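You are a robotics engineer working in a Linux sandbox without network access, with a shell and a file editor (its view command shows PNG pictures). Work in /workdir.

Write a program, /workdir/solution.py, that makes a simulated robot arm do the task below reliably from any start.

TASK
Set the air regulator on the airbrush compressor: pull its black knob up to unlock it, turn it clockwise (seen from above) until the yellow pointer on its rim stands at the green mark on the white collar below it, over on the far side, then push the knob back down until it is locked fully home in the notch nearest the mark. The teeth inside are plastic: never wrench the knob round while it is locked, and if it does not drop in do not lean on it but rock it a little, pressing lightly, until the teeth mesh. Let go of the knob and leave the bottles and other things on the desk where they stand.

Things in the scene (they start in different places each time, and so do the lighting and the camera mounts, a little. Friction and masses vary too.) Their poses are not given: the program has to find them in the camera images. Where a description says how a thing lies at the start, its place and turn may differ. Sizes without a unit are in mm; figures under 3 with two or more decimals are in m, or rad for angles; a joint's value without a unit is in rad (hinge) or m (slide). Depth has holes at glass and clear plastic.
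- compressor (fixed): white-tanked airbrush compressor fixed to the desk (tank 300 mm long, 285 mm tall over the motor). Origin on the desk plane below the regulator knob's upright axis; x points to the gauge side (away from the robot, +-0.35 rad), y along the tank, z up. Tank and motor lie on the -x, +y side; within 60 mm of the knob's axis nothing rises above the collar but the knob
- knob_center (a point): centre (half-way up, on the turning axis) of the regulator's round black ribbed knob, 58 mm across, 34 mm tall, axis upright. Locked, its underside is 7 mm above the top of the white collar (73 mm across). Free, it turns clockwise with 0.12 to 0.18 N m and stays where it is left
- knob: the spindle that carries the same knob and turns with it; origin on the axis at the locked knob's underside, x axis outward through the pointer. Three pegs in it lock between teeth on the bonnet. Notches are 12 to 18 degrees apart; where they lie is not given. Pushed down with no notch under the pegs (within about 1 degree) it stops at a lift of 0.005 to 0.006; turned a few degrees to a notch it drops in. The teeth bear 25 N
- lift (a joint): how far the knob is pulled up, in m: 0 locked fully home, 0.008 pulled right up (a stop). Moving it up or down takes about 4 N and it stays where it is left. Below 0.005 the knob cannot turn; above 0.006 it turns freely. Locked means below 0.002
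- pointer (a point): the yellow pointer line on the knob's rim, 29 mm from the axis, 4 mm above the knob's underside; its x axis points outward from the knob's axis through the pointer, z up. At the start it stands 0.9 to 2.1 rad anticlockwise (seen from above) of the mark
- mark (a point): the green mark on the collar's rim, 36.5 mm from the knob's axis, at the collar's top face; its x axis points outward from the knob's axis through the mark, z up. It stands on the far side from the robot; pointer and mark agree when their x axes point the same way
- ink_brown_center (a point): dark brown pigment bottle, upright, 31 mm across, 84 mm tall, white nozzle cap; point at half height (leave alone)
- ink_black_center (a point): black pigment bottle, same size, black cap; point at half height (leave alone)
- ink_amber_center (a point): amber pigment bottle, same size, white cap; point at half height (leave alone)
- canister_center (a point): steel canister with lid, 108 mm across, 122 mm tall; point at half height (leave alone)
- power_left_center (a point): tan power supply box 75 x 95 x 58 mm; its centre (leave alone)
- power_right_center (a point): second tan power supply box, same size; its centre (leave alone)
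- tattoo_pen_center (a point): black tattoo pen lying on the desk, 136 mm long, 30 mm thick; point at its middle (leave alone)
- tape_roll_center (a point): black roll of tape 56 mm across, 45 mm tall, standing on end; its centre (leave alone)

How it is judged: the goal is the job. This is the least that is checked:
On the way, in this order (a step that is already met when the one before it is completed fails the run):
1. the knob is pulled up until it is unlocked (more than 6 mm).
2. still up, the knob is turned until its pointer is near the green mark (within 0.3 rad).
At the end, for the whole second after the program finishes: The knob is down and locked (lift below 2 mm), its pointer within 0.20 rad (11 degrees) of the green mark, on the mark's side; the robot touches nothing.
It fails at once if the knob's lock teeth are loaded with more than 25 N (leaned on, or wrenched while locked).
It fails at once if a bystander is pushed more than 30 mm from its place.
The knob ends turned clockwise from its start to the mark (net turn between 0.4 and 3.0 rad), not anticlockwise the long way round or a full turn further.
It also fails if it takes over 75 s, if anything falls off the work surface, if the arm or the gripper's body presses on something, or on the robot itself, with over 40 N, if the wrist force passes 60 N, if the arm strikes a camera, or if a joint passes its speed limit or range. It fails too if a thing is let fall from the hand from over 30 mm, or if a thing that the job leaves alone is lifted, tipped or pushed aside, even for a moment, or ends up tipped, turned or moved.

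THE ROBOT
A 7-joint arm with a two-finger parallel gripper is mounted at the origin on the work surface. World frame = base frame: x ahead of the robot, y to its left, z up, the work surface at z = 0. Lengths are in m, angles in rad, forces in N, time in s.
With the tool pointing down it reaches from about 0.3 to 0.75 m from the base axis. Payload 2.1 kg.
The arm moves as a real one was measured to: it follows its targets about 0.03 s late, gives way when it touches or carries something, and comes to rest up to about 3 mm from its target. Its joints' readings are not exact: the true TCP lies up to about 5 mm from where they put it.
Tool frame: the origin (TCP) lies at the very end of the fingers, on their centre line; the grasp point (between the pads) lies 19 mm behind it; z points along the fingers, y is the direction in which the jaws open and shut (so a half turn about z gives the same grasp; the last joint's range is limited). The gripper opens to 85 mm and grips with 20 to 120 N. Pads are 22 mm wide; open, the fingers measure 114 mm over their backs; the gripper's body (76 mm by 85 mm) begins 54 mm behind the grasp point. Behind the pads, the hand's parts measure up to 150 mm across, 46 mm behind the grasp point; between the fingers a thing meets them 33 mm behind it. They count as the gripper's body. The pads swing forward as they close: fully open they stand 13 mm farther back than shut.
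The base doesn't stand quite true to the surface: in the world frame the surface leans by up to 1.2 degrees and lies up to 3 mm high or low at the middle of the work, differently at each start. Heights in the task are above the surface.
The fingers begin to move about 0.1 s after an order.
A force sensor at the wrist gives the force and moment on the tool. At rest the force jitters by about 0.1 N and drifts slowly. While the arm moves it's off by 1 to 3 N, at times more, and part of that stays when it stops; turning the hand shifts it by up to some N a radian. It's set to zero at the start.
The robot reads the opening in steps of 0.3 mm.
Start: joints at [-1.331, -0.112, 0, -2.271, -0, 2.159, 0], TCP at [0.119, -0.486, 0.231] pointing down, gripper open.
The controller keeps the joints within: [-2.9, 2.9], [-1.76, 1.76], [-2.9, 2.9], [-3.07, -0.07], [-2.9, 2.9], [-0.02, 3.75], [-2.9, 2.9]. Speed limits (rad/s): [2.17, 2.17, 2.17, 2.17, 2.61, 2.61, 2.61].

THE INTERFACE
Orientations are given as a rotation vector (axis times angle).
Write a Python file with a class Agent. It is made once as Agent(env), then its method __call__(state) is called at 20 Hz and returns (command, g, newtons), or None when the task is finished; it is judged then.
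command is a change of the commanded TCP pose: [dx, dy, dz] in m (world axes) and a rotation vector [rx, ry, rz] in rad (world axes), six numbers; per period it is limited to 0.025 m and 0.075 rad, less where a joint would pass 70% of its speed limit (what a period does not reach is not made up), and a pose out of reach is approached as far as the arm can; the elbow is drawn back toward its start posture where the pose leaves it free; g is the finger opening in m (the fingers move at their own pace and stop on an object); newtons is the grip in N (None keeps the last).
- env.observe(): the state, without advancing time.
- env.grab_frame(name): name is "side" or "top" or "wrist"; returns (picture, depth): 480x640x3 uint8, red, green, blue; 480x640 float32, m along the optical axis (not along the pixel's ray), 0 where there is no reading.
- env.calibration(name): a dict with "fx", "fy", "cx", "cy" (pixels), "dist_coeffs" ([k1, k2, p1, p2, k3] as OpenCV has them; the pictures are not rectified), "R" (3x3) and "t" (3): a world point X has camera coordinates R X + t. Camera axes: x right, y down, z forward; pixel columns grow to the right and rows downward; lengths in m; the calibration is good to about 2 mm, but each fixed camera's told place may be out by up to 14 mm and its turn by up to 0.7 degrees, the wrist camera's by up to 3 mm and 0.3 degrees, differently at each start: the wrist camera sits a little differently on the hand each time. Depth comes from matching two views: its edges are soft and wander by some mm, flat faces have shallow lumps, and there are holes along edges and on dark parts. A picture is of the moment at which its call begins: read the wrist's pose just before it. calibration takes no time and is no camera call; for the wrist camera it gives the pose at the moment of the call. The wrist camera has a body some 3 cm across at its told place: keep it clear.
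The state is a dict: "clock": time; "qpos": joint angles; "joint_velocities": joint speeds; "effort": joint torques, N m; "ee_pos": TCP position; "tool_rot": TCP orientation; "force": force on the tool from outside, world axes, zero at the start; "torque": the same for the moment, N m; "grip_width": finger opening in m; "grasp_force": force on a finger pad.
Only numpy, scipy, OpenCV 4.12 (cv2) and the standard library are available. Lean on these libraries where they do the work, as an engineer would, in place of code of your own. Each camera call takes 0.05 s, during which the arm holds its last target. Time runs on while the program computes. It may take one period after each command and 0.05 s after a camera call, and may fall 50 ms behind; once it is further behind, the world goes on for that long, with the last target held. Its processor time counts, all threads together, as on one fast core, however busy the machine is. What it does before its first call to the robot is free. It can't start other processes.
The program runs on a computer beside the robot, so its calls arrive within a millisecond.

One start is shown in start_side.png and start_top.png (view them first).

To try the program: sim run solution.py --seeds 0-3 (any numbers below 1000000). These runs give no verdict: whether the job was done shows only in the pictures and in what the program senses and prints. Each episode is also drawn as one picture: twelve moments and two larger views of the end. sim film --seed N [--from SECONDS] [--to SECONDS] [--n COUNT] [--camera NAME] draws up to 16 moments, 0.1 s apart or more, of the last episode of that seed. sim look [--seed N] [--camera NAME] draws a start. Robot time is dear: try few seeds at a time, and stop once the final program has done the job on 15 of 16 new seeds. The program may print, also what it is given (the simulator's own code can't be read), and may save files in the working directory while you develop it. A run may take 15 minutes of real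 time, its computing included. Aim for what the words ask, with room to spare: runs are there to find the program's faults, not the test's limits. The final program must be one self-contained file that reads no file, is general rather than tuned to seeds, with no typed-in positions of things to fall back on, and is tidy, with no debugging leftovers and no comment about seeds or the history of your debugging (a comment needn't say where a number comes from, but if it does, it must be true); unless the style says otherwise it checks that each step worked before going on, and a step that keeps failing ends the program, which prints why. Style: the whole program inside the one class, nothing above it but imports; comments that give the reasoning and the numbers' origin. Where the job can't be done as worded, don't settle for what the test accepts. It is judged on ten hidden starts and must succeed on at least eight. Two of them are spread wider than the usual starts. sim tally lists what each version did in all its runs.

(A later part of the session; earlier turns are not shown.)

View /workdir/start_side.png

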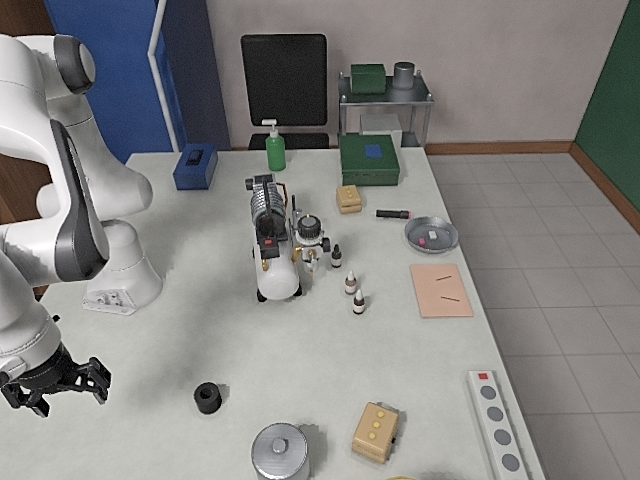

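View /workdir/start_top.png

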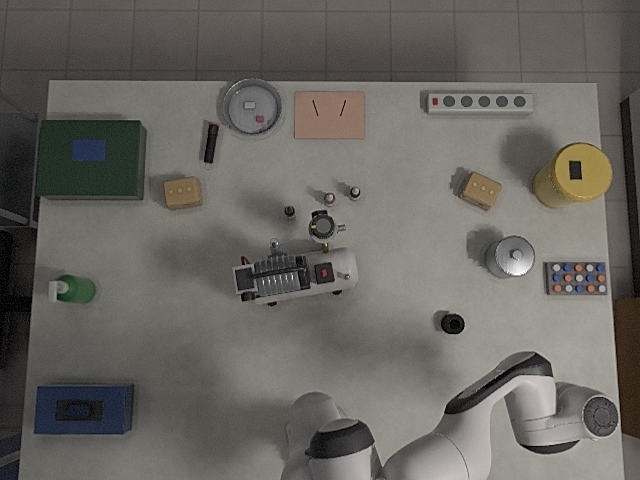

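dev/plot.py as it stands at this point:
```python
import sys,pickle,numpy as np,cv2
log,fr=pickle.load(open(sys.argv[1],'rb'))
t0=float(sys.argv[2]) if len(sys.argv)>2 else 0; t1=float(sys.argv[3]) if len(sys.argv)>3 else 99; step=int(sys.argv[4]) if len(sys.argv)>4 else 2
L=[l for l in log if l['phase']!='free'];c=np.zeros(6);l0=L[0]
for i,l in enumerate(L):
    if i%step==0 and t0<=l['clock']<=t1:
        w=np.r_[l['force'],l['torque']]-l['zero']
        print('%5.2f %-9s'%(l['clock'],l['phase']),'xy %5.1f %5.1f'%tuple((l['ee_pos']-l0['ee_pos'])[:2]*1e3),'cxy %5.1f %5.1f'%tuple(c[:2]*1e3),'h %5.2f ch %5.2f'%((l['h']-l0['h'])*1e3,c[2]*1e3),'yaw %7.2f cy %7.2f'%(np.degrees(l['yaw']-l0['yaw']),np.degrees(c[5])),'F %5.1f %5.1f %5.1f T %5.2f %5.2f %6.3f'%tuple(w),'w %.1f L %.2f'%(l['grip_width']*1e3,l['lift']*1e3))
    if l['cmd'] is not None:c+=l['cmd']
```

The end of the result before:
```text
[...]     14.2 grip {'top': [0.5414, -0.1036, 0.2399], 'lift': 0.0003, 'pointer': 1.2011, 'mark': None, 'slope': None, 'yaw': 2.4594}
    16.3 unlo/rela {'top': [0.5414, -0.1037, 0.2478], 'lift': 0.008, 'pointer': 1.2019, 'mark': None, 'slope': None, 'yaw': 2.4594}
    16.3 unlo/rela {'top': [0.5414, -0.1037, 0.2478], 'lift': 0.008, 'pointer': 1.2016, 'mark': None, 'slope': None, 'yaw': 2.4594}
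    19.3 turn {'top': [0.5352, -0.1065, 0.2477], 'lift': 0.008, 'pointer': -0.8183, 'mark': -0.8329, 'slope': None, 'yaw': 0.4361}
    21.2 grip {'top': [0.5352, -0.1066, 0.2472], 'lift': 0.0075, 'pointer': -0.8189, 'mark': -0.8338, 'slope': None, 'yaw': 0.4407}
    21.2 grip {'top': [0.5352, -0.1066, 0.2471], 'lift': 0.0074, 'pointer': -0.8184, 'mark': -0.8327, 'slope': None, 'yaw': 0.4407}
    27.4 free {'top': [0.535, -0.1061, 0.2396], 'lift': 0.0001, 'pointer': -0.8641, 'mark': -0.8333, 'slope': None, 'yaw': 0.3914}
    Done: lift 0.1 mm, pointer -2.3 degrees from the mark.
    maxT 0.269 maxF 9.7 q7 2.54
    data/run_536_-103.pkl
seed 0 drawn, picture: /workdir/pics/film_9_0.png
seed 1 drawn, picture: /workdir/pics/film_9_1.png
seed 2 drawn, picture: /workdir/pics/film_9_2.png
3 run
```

```bash
cd /workdir; python3 dev/plot.py data/run_559_-109.pkl 17 21.6 1 | cut -c1-16,45-; python3 dev/plot.py data/run_536_-103.pkl 21 27 2| cut -c1-16,45-
```

View /workdir/pics/film_9_2.png

```text
17.04 grip      .8 h  8.43 ch  8.11 yaw  -69.48 cy  -69.49 F   0.2  -0.7  -0.1 T -0.02 -0.10 -0.002 w 84.9 L 7.77
17.09 grip      .8 h  8.42 ch  8.11 yaw  -69.48 cy  -69.49 F   0.5  -0.6  -0.1 T -0.04 -0.10  0.005 w 84.9 L 7.77
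17.14 grip      .8 h  8.43 ch  8.11 yaw  -69.48 cy  -69.49 F   0.1   0.2   0.0 T  0.00 -0.01 -0.003 w 84.9 L 7.77
17.19 grip      .8 h  8.43 ch  8.12 yaw  -69.49 cy  -69.49 F   0.1  -0.0   0.0 T -0.01 -0.00  0.007 w 84.9 L 7.78
17.24 grip      .8 h  8.43 ch  8.12 yaw  -69.49 cy  -69.49 F   0.1   0.1   0.0 T -0.00 -0.00  0.002 w 84.9 L 7.77
17.29 grip      .8 h  8.43 ch  8.12 yaw  -69.48 cy  -69.49 F  -0.0  -0.2  -0.2 T  0.00  0.00 -0.002 w 79.3 L 7.77
17.34 grip      .8 h  8.43 ch  8.11 yaw  -69.48 cy  -69.49 F   0.1   0.0  -0.0 T -0.01 -0.01  0.003 w 72.7 L 7.77
17.39 grip      .8 h  8.43 ch  8.11 yaw  -69.48 cy  -69.49 F   0.2  -0.1  -0.1 T -0.00 -0.00  0.006 w 65.8 L 7.78
17.44 grip      .8 h  8.43 ch  8.11 yaw  -69.48 cy  -69.49 F  -0.0  -0.1  -0.3 T -0.01  0.01 -0.003 w 58.6 L 7.78
17.49 grip      .8 h  8.47 ch  8.11 yaw  -69.49 cy  -69.49 F  -0.2   0.5   1.0 T  0.23  0.11  0.020 w 56.9 L 7.81
17.54 grip      .8 h  8.47 ch  8.12 yaw  -69.48 cy  -69.49 F  -0.4  -0.2   0.2 T -0.08  0.12  0.005 w 56.9 L 7.81
17.59 grip      .8 h  8.46 ch  8.12 yaw  -69.48 cy  -69.49 F  -0.4  -0.0   0.0 T -0.06  0.12  0.014 w 56.9 L 7.80
17.64 grip      .8 h  8.46 ch  8.12 yaw  -69.49 cy  -69.49 F  -0.3   0.2   0.4 T  0.06  0.12  0.001 w 56.9 L 7.81
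17.69 grip      .8 h  8.47 ch  8.12 yaw  -69.48 cy  -69.49 F  -0.5  -0.3   0.2 T -0.09  0.12  0.006 w 56.9 L 7.81
17.74 grip      .8 h  8.46 ch  8.12 yaw  -69.48 cy  -69.49 F  -0.6  -0.1   0.3 T  0.02  0.12  0.002 w 56.9 L 7.80
17.79 grip      .8 h  8.46 ch  8.12 yaw  -69.48 cy  -69.49 F  -0.5  -0.2   0.2 T -0.03  0.12  0.004 w 56.9 L 7.80
17.84 lock/slid .8 h  8.45 ch  8.12 yaw  -69.49 cy  -69.49 F  -0.5  -0.0   0.4 T -0.03  0.11 -0.004 w 56.9 L 7.70
17.99 lock/slid .8 h  8.46 ch  7.62 yaw  -69.49 cy  -69.50 F  -0.4  -0.0   0.5 T -0.02  0.12 -0.005 w 56.9 L 7.71
18.04 lock/slid .8 h  8.44 ch  7.12 yaw  -69.49 cy  -69.50 F  -0.6  -0.1   1.1 T -0.02  0.16  0.004 w 56.9 L 7.69
18.09 lock/slid .8 h  8.42 ch  6.62 yaw  -69.49 cy  -69.50 F  -0.9  -0.1   1.9 T -0.00  0.21  0.001 w 56.9 L 7.67
18.14 lock/slid .8 h  8.39 ch  6.12 yaw  -69.49 cy  -69.50 F  -0.8  -0.2   2.5 T -0.01  0.18  0.003 w 56.9 L 7.64
18.19 lock/slid .8 h  8.26 ch  5.62 yaw  -69.49 cy  -69.50 F  -0.6  -0.4   2.3 T -0.03  0.09  0.006 w 56.9 L 7.51
18.24 lock/slid .8 h  7.93 ch  5.12 yaw  -69.49 cy  -69.50 F  -0.8  -0.6   2.0 T -0.03  0.10  0.004 w 56.9 L 7.18
18.29 lock/slid .8 h  7.38 ch  4.62 yaw  -69.49 cy  -69.50 F  -0.1  -0.2   2.6 T -0.03  0.09 -0.001 w 56.9 L 6.63
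18.34 lock/slid .8 h  6.72 ch  4.12 yaw  -69.49 cy  -69.50 F  -0.4  -0.3   2.8 T -0.03  0.08  0.006 w 56.9 L 5.97
18.39 lock/slid .8 h  6.09 ch  3.62 yaw  -69.49 cy  -69.50 F  -0.8   0.0   4.6 T  0.03  0.26  0.012 w 56.9 L 5.34
18.44 lock/slid .8 h  5.95 ch  3.12 yaw  -69.49 cy  -69.49 F  -1.1  -0.0   4.4 T  0.01  0.32  0.011 w 56.9 L 5.20
18.49 lock/slid .8 h  5.94 ch  2.62 yaw  -69.49 cy  -69.49 F  -1.0  -0.1   4.8 T  0.00  0.29  0.017 w 56.9 L 5.19
18.54 lock/slid .8 h  5.87 ch  2.12 yaw  -69.49 cy  -69.49 F  -1.2  -0.1   5.6 T  0.03  0.34  0.013 w 56.9 L 5.12
18.59 lock/slid .8 h  5.78 ch  1.62 yaw  -69.49 cy  -69.48 F  -1.6   0.1   6.8 T  0.03  0.42  0.013 w 56.9 L 5.03
18.64 lock/slid .8 h  5.70 ch  1.28 yaw  -69.49 cy  -69.48 F  -1.8   0.0   7.2 T  0.04  0.46  0.007 w 56.9 L 4.95
18.69 lock/slid .8 h  5.65 ch  1.02 yaw  -69.49 cy  -69.48 F  -1.8   0.0   7.5 T  0.06  0.48  0.010 w 56.9 L 4.90
18.74 lock/slid .8 h  5.60 ch  0.79 yaw  -69.49 cy  -69.48 F  -1.8  -0.0   8.1 T  0.07  0.50  0.014 w 56.9 L 4.85
18.79 lock/slid .7 h  5.56 ch  0.66 yaw  -69.49 cy  -69.48 F  -1.8  -0.0   8.3 T  0.06  0.52  0.007 w 56.9 L 4.81
18.84 lock/slid .7 h  5.54 ch  0.56 yaw  -69.49 cy  -69.48 F  -2.0   0.1   8.3 T  0.07  0.52  0.010 w 56.9 L 4.79
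18.89 lock/slid .7 h  5.52 ch  0.45 yaw  -69.49 cy  -69.48 F  -1.8   0.2   8.8 T  0.08  0.54  0.013 w 56.9 L 4.77
18.94 lock/slid .7 h  5.50 ch  0.41 yaw  -69.49 cy  -69.47 F  -1.9  -0.1   9.0 T  0.07  0.54  0.009 w 56.9 L 4.75
18.99 lock      .7 h  5.49 ch  0.41 yaw  -69.49 cy  -69.47 F  -2.0  -0.1   8.9 T  0.06  0.54  0.008 w 56.9 L 4.74
19.04 lock      .7 h  5.48 ch  0.39 yaw  -69.51 cy  -69.70 F  -2.0   0.4   8.9 T  0.18  0.52  0.044 w 56.9 L 4.73
19.09 lock      .7 h  5.47 ch  0.37 yaw  -69.66 cy  -69.93 F  -2.0  -0.0   8.8 T  0.13  0.53  0.160 w 56.9 L 4.72
19.14 lock      .7 h  5.46 ch  0.34 yaw  -69.83 cy  -70.16 F  -2.1   0.1   9.2 T  0.14  0.53  0.237 w 56.9 L 4.71
19.19 lock      .7 h  5.45 ch  0.37 yaw  -70.04 cy  -70.39 F  -2.2   0.5   9.4 T  0.14  0.53  0.259 w 56.9 L 4.70
19.24 lock      .7 h  5.45 ch  0.43 yaw  -70.26 cy  -70.62 F  -2.3   0.5   9.3 T  0.12  0.52  0.277 w 56.9 L 4.70
19.29 lock      .7 h  5.43 ch  0.47 yaw  -70.49 cy  -70.85 F  -1.9   0.2   8.8 T  0.14  0.45  0.226 w 56.9 L 4.68
19.34 lock      .6 h  5.41 ch  0.44 yaw  -70.74 cy  -71.08 F  -1.8   0.2   8.6 T  0.11  0.49  0.239 w 56.9 L 4.66
19.39 lock      .6 h  5.41 ch  0.38 yaw  -70.95 cy  -71.31 F  -1.7   0.4   8.9 T  0.11  0.47  0.263 w 56.9 L 4.66
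19.44 lock      .6 h  5.38 ch  0.37 yaw  -71.17 cy  -71.54 F  -1.7   0.6   8.9 T  0.11  0.43  0.264 w 56.9 L 4.63
19.49 lock      .6 h  5.34 ch  0.35 yaw  -71.43 cy  -71.76 F  -1.1   0.1   9.0 T  0.13  0.39  0.212 w 56.9 L 4.59
19.54 lock      .6 h  5.29 ch  0.35 yaw  -71.67 cy  -71.99 F  -1.4  -0.0   9.2 T  0.08  0.41  0.225 w 56.9 L 4.54
19.59 lock      .6 h  5.29 ch  0.38 yaw  -71.88 cy  -72.22 F  -0.8   0.4   7.8 T  0.04  0.29  0.196 w 56.9 L 4.54
19.64 lock/slid .6 h  4.86 ch  0.19 yaw  -72.20 cy  -72.45 F   0.9   0.8   5.2 T  0.07 -0.19  0.049 w 56.9 L 4.11
19.69 lock/slid .5 h  4.16 ch -0.30 yaw  -72.36 cy  -72.43 F  -0.1  -0.4   6.7 T -0.08  0.04 -0.044 w 56.9 L 3.41
19.74 lock/slid .5 h  3.75 ch -0.65 yaw  -72.37 cy  -72.45 F   0.1  -0.2   6.6 T -0.01 -0.07 -0.073 w 56.9 L 3.00
19.79 lock/slid .5 h  3.56 ch -1.01 yaw  -72.41 cy  -72.48 F   0.4   0.0   6.5 T -0.02 -0.10 -0.088 w 56.9 L 2.81
19.84 lock/slid .5 h  3.44 ch -1.39 yaw  -72.45 cy  -72.52 F   0.4  -0.2   6.7 T -0.03 -0.07 -0.086 w 56.9 L 2.69
19.89 lock/slid .5 h  3.37 ch -1.74 yaw  -72.49 cy  -72.56 F   0.2  -0.2   7.4 T -0.01 -0.03 -0.086 w 56.9 L 2.62
19.94 lock/slid .5 h  3.31 ch -1.97 yaw  -72.53 cy  -72.60 F   0.3  -0.1   7.7 T -0.00 -0.01 -0.094 w 56.9 L 2.56
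19.99 lock/slid .5 h  3.27 ch -2.17 yaw  -72.57 cy  -72.64 F   0.4  -0.1   8.0 T -0.00 -0.00 -0.084 w 56.9 L 2.52
20.04 lock/slid .5 h  3.25 ch -2.31 yaw  -72.61 cy  -72.68 F   0.1  -0.1   8.3 T -0.01  0.02 -0.074 w 56.9 L 2.50
20.09 lock/slid .5 h  3.22 ch -2.42 yaw  -72.64 cy  -72.71 F   0.2  -0.1   8.4 T -0.00  0.04 -0.066 w 56.9 L 2.47
20.14 lock/slid .5 h  3.21 ch -2.51 yaw  -72.67 cy  -72.74 F   0.0  -0.3   8.6 T -0.01  0.05 -0.069 w 56.9 L 2.46
20.19 lock/slid .5 h  3.19 ch -2.57 yaw  -72.70 cy  -72.78 F   0.2  -0.1   8.8 T -0.01  0.06 -0.064 w 56.9 L 2.44
20.24 let_/rela .5 h  3.19 ch -2.60 yaw  -72.73 cy  -72.81 F  -0.0  -0.1   8.8 T -0.01  0.06 -0.057 w 56.9 L 2.44
20.29 let_/rela .5 h  3.19 ch -2.10 yaw  -72.75 cy  -72.83 F   0.1  -0.1   8.6 T -0.01  0.05 -0.053 w 56.9 L 2.44
20.34 let_/rela .5 h  3.18 ch -1.60 yaw  -72.77 cy  -72.86 F   0.6  -0.3   7.1 T -0.04 -0.06 -0.053 w 56.9 L 2.43
20.39 let_/rela .5 h  3.18 ch -1.10 yaw  -72.80 cy  -72.88 F   0.7  -0.2   6.8 T -0.06 -0.10 -0.053 w 56.9 L 2.43
20.44 let_/rela .5 h  3.18 ch -0.60 yaw  -72.82 cy  -72.91 F   0.7  -0.0   6.7 T -0.05 -0.11 -0.045 w 56.9 L 2.43
20.49 let_/rela .5 h  3.20 ch -0.10 yaw  -72.84 cy  -72.93 F   0.4  -0.2   5.9 T -0.04 -0.07 -0.044 w 56.9 L 2.45
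20.54 let_/rela .6 h  3.23 ch  0.40 yaw  -72.86 cy  -72.94 F   0.4  -0.2   5.5 T -0.03 -0.04 -0.034 w 56.9 L 2.48
20.59 let_/rela .6 h  3.25 ch  0.90 yaw  -72.87 cy  -72.96 F   0.6  -0.2   4.8 T -0.03  0.01 -0.031 w 56.9 L 2.50
20.64 let_/rela .6 h  3.28 ch  1.40 yaw  -72.89 cy  -72.97 F   0.3  -0.3   4.2 T -0.03  0.04 -0.030 w 56.9 L 2.53
20.69 let_/rela .6 h  3.30 ch  1.90 yaw  -72.90 cy  -72.99 F   0.5  -0.1   3.5 T -0.02  0.02 -0.027 w 56.9 L 2.55
20.74 let_/rela .6 h  3.33 ch  2.40 yaw  -72.91 cy  -73.00 F   0.5  -0.2   2.1 T -0.06 -0.09 -0.031 w 56.9 L 2.58
20.79 let_/rela .6 h  3.36 ch  2.71 yaw  -72.92 cy  -73.01 F   0.8  -0.3   1.6 T -0.07 -0.13 -0.032 w 56.9 L 2.61
20.84 let_/wait .6 h  3.37 ch  2.95 yaw  -72.94 cy  -73.03 F   1.1  -0.3   1.2 T -0.07 -0.17 -0.029 w 56.9 L 2.62
20.89 let_/wait .6 h  3.37 ch  2.95 yaw  -72.94 cy  -73.03 F   1.0  -0.4   1.1 T -0.08 -0.19 -0.025 w 56.9 L 2.62
20.94 let_/wait .6 h  3.36 ch  2.95 yaw  -72.94 cy  -73.03 F   1.0  -0.4   1.1 T -0.08 -0.18 -0.032 w 56.9 L 2.61
20.99 let_/wait .6 h  2.97 ch  2.95 yaw  -72.94 cy  -73.03 F  -0.2  -0.4  -0.0 T  0.01  0.04 -0.000 w 62.8 L 2.22
21.04 let_/wait .6 h  2.82 ch  2.95 yaw  -72.94 cy  -73.03 F  -0.1  -0.0   0.3 T -0.01  0.02 -0.001 w 70.1 L 2.07
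21.09 let_/wait .6 h  2.82 ch  2.95 yaw  -72.93 cy  -73.03 F   0.2  -0.0   0.1 T  0.00  0.01  0.006 w 76.7 L 2.07
21.14 let_/wait .6 h  2.82 ch  2.95 yaw  -72.93 cy  -73.03 F   0.1   0.1   0.4 T -0.01 -0.02  0.004 w 83.2 L 2.07
21.19 let_/wait .6 h  2.82 ch  2.95 yaw  -72.93 cy  -73.03 F   0.3  -0.1   0.4 T -0.01 -0.01 -0.001 w 84.9 L 2.07
21.24 let_/wait .6 h  2.82 ch  2.95 yaw  -72.93 cy  -73.03 F   0.2  -0.1   0.3 T -0.01 -0.00  0.000 w 84.9 L 2.07
21.29 let_/wait .6 h  2.82 ch  2.95 yaw  -72.94 cy  -73.03 F   0.3   0.1   0.2 T -0.01  0.00  0.003 w 84.9 L 2.07
21.07 grip      .0 h  8.08 ch  7.79 yaw -115.67 cy -115.67 F  -0.4   0.2   0.6 T  0.12  0.18 -0.011 w 57.2 L 7.69
21.18 lock/slid .0 h  8.07 ch  7.79 yaw -115.66 cy -115.67 F  -0.6  -0.0   0.7 T  0.05  0.18 -0.009 w 57.2 L 7.49
21.38 lock/slid .9 h  8.05 ch  6.79 yaw -115.66 cy -115.69 F  -0.4   0.1   1.1 T  0.08  0.15 -0.008 w 57.2 L 7.47
21.48 lock/slid .9 h  8.00 ch  5.79 yaw -115.67 cy -115.70 F  -0.4   0.0   2.4 T  0.08  0.15 -0.014 w 57.2 L 7.41
21.57 lock/slid .9 h  7.59 ch  4.79 yaw -115.66 cy -115.71 F  -0.6  -0.3   2.5 T  0.06  0.09 -0.016 w 57.2 L 7.01
21.68 lock/slid .9 h  6.35 ch  3.79 yaw -115.67 cy -115.73 F  -0.5  -0.4   2.9 T  0.08  0.07 -0.015 w 57.2 L 5.76
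21.77 lock/slid .9 h  5.75 ch  2.79 yaw -115.66 cy -115.74 F  -0.9   0.1   4.9 T  0.17  0.29 -0.012 w 57.2 L 5.17
21.88 lock/slid .8 h  5.64 ch  1.79 yaw -115.67 cy -115.76 F  -0.7  -0.3   6.3 T  0.19  0.33 -0.020 w 57.2 L 5.06
21.98 lock/slid .8 h  5.47 ch  1.06 yaw -115.68 cy -115.77 F  -1.2  -0.1   7.4 T  0.20  0.43 -0.010 w 57.2 L 4.89
22.07 lock/slid .8 h  5.37 ch  0.66 yaw -115.69 cy -115.79 F  -1.3  -0.1   7.9 T  0.22  0.46 -0.002 w 57.2 L 4.78
22.18 lock/slid .8 h  5.31 ch  0.40 yaw -115.70 cy -115.80 F  -1.4   0.0   8.7 T  0.22  0.49  0.002 w 57.2 L 4.72
22.27 lock/slid .8 h  5.27 ch  0.30 yaw -115.71 cy -115.80 F  -1.6  -0.0   8.9 T  0.23  0.49  0.006 w 57.2 L 4.68
22.38 lock      .8 h  5.23 ch  0.28 yaw -115.81 cy -116.04 F  -1.3  -0.0   8.9 T  0.25  0.49  0.100 w 57.2 L 4.65
22.48 lock      .8 h  5.22 ch  0.24 yaw -116.17 cy -116.49 F  -1.5   0.0   8.9 T  0.22  0.48  0.228 w 57.2 L 4.63
22.57 lock      .8 h  5.20 ch  0.22 yaw -116.61 cy -116.95 F  -1.4  -0.4   9.0 T  0.21  0.49  0.269 w 57.2 L 4.61
22.68 lock      .8 h  4.94 ch  0.15 yaw -117.13 cy -117.41 F   0.6  -0.5   5.1 T  0.10 -0.06  0.083 w 57.2 L 4.35
22.77 lock/slid .8 h  3.53 ch -0.72 yaw -117.57 cy -117.63 F  -0.4  -0.5   7.0 T  0.14  0.12 -0.049 w 57.2 L 2.95
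22.88 lock/slid .8 h  3.04 ch -1.41 yaw -117.62 cy -117.68 F  -0.2   0.1   6.7 T  0.16  0.10 -0.063 w 57.2 L 2.45
22.98 lock/slid .7 h  2.86 ch -2.05 yaw -117.69 cy -117.75 F  -0.2  -0.1   7.6 T  0.17  0.16 -0.077 w 57.2 L 2.28
23.07 lock/slid .7 h  2.79 ch -2.38 yaw -117.75 cy -117.82 F  -0.4   0.0   8.1 T  0.17  0.21 -0.069 w 57.2 L 2.20
23.18 lock/slid .7 h  2.71 ch -2.57 yaw -117.81 cy -117.88 F  -0.5   0.0   8.5 T  0.16  0.23 -0.054 w 57.2 L 2.12
23.27 lock/slid .7 h  2.67 ch -2.69 yaw -117.86 cy -117.93 F  -0.6  -0.1   8.6 T  0.18  0.22 -0.046 w 57.2 L 2.08
23.38 lock/slid .7 h  2.52 ch -2.95 yaw -117.90 cy -117.97 F  -0.2   0.2   8.6 T  0.17  0.14 -0.046 w 57.2 L 1.93
23.48 lock/slid .7 h  2.34 ch -3.06 yaw -117.95 cy -118.02 F  -0.4  -0.0   8.8 T  0.17  0.18 -0.049 w 57.2 L 1.76
23.57 lock/slid .7 h  2.31 ch -3.14 yaw -117.99 cy -118.06 F  -0.3  -0.1   8.8 T  0.17  0.17 -0.045 w 57.2 L 1.73
23.68 lock/slid .7 h  2.12 ch -3.40 yaw -118.03 cy -118.10 F   0.2   0.0   7.7 T  0.13  0.05 -0.049 w 57.2 L 1.54
23.77 lock/slid .7 h  1.60 ch -3.71 yaw -118.09 cy -118.15 F  -0.0   0.1   8.8 T  0.17  0.17 -0.056 w 57.2 L 1.02
23.88 lock/slid .7 h  1.50 ch -3.83 yaw -118.13 cy -118.20 F  -0.3  -0.3   8.5 T  0.15  0.15 -0.050 w 57.2 L 0.91
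23.98 lock/slid .7 h  1.39 ch -3.99 yaw -118.18 cy -118.25 F  -0.6  -0.3   8.8 T  0.17  0.19 -0.053 w 57.2 L 0.81
24.07 lock/slid .7 h  1.19 ch -4.11 yaw -118.22 cy -118.29 F  -0.2  -0.3   8.4 T  0.14  0.13 -0.041 w 57.2 L 0.60
24.18 lock/slid .7 h  1.13 ch -4.24 yaw -118.26 cy -118.33 F   0.5  -0.1   7.7 T  0.15  0.03 -0.035 w 57.2 L 0.54
24.27 lock/slid .7 h  0.77 ch -4.47 yaw -118.29 cy -118.37 F  -0.1  -0.3   8.5 T  0.14  0.12 -0.039 w 57.2 L 0.18
24.38 lock/slid .7 h  0.46 ch -4.66 yaw -118.33 cy -118.40 F  -0.0  -0.2   8.1 T  0.17  0.11 -0.038 w 57.2 L -0.12
24.48 lock/slid .7 h  0.41 ch -4.88 yaw -118.36 cy -118.44 F  -0.1  -0.3   8.6 T  0.16  0.13 -0.035 w 57.2 L -0.17
24.57 lock/slid .7 h  0.27 ch -5.15 yaw -118.39 cy -118.48 F  -0.5  -0.2   9.7 T  0.21  0.26 -0.021 w 57.2 L -0.32
24.68 lock/slid .7 h  0.27 ch -5.01 yaw -118.42 cy -118.50 F  -0.6  -0.2   9.3 T  0.20  0.26 -0.021 w 57.2 L -0.32
24.77 lock/slid .7 h  0.28 ch -4.95 yaw -118.44 cy -118.52 F  -0.5  -0.0   9.2 T  0.20  0.26 -0.015 w 57.2 L -0.31
24.88 let_/rela .7 h  0.26 ch -4.41 yaw -118.45 cy -118.54 F  -0.5  -0.1   9.3 T  0.20  0.26 -0.003 w 57.2 L -0.32
24.98 let_/rela .7 h  0.30 ch -3.41 yaw -118.46 cy -118.55 F  -0.7  -0.0   8.6 T  0.22  0.30 -0.003 w 57.2 L -0.29
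25.07 let_/rela .7 h  0.35 ch -2.41 yaw -118.47 cy -118.56 F  -0.6  -0.1   6.9 T  0.20  0.25 -0.001 w 57.2 L -0.24
25.18 let_/rela .7 h  0.39 ch -1.41 yaw -118.48 cy -118.57 F  -0.3  -0.1   5.1 T  0.19  0.18 -0.008 w 57.2 L -0.19
25.27 let_/rela .7 h  0.45 ch -0.41 yaw -118.49 cy -118.58 F   0.2  -0.2   3.4 T  0.15  0.03  0.002 w 57.2 L -0.14
25.38 let_/rela .7 h  0.49 ch  0.43 yaw -118.49 cy -118.58 F   0.7  -0.2   1.5 T  0.13 -0.11 -0.003 w 57.2 L -0.09
25.48 let_/wait .8 h  0.51 ch  0.66 yaw -118.49 cy -118.58 F   0.8  -0.4   1.2 T  0.11 -0.15 -0.010 w 57.2 L -0.08
25.57 let_/wait .8 h  0.26 ch  0.66 yaw -118.49 cy -118.58 F  -0.5  -0.4   0.6 T  0.01  0.08 -0.001 w 62.8 L -0.32
25.68 let_/wait .8 h  0.20 ch  0.66 yaw -118.50 cy -118.58 F   0.1  -0.2   0.6 T  0.00  0.01  0.001 w 76.7 L -0.38
25.77 let_/wait .8 h  0.20 ch  0.66 yaw -118.50 cy -118.58 F  -0.1  -0.3   0.3 T  0.00  0.01 -0.005 w 84.9 L -0.39
25.88 let_/wait .8 h  0.21 ch  0.66 yaw -118.50 cy -118.58 F   0.1  -0.3   0.5 T  0.00 -0.01  0.000 w 84.9 L -0.38
```

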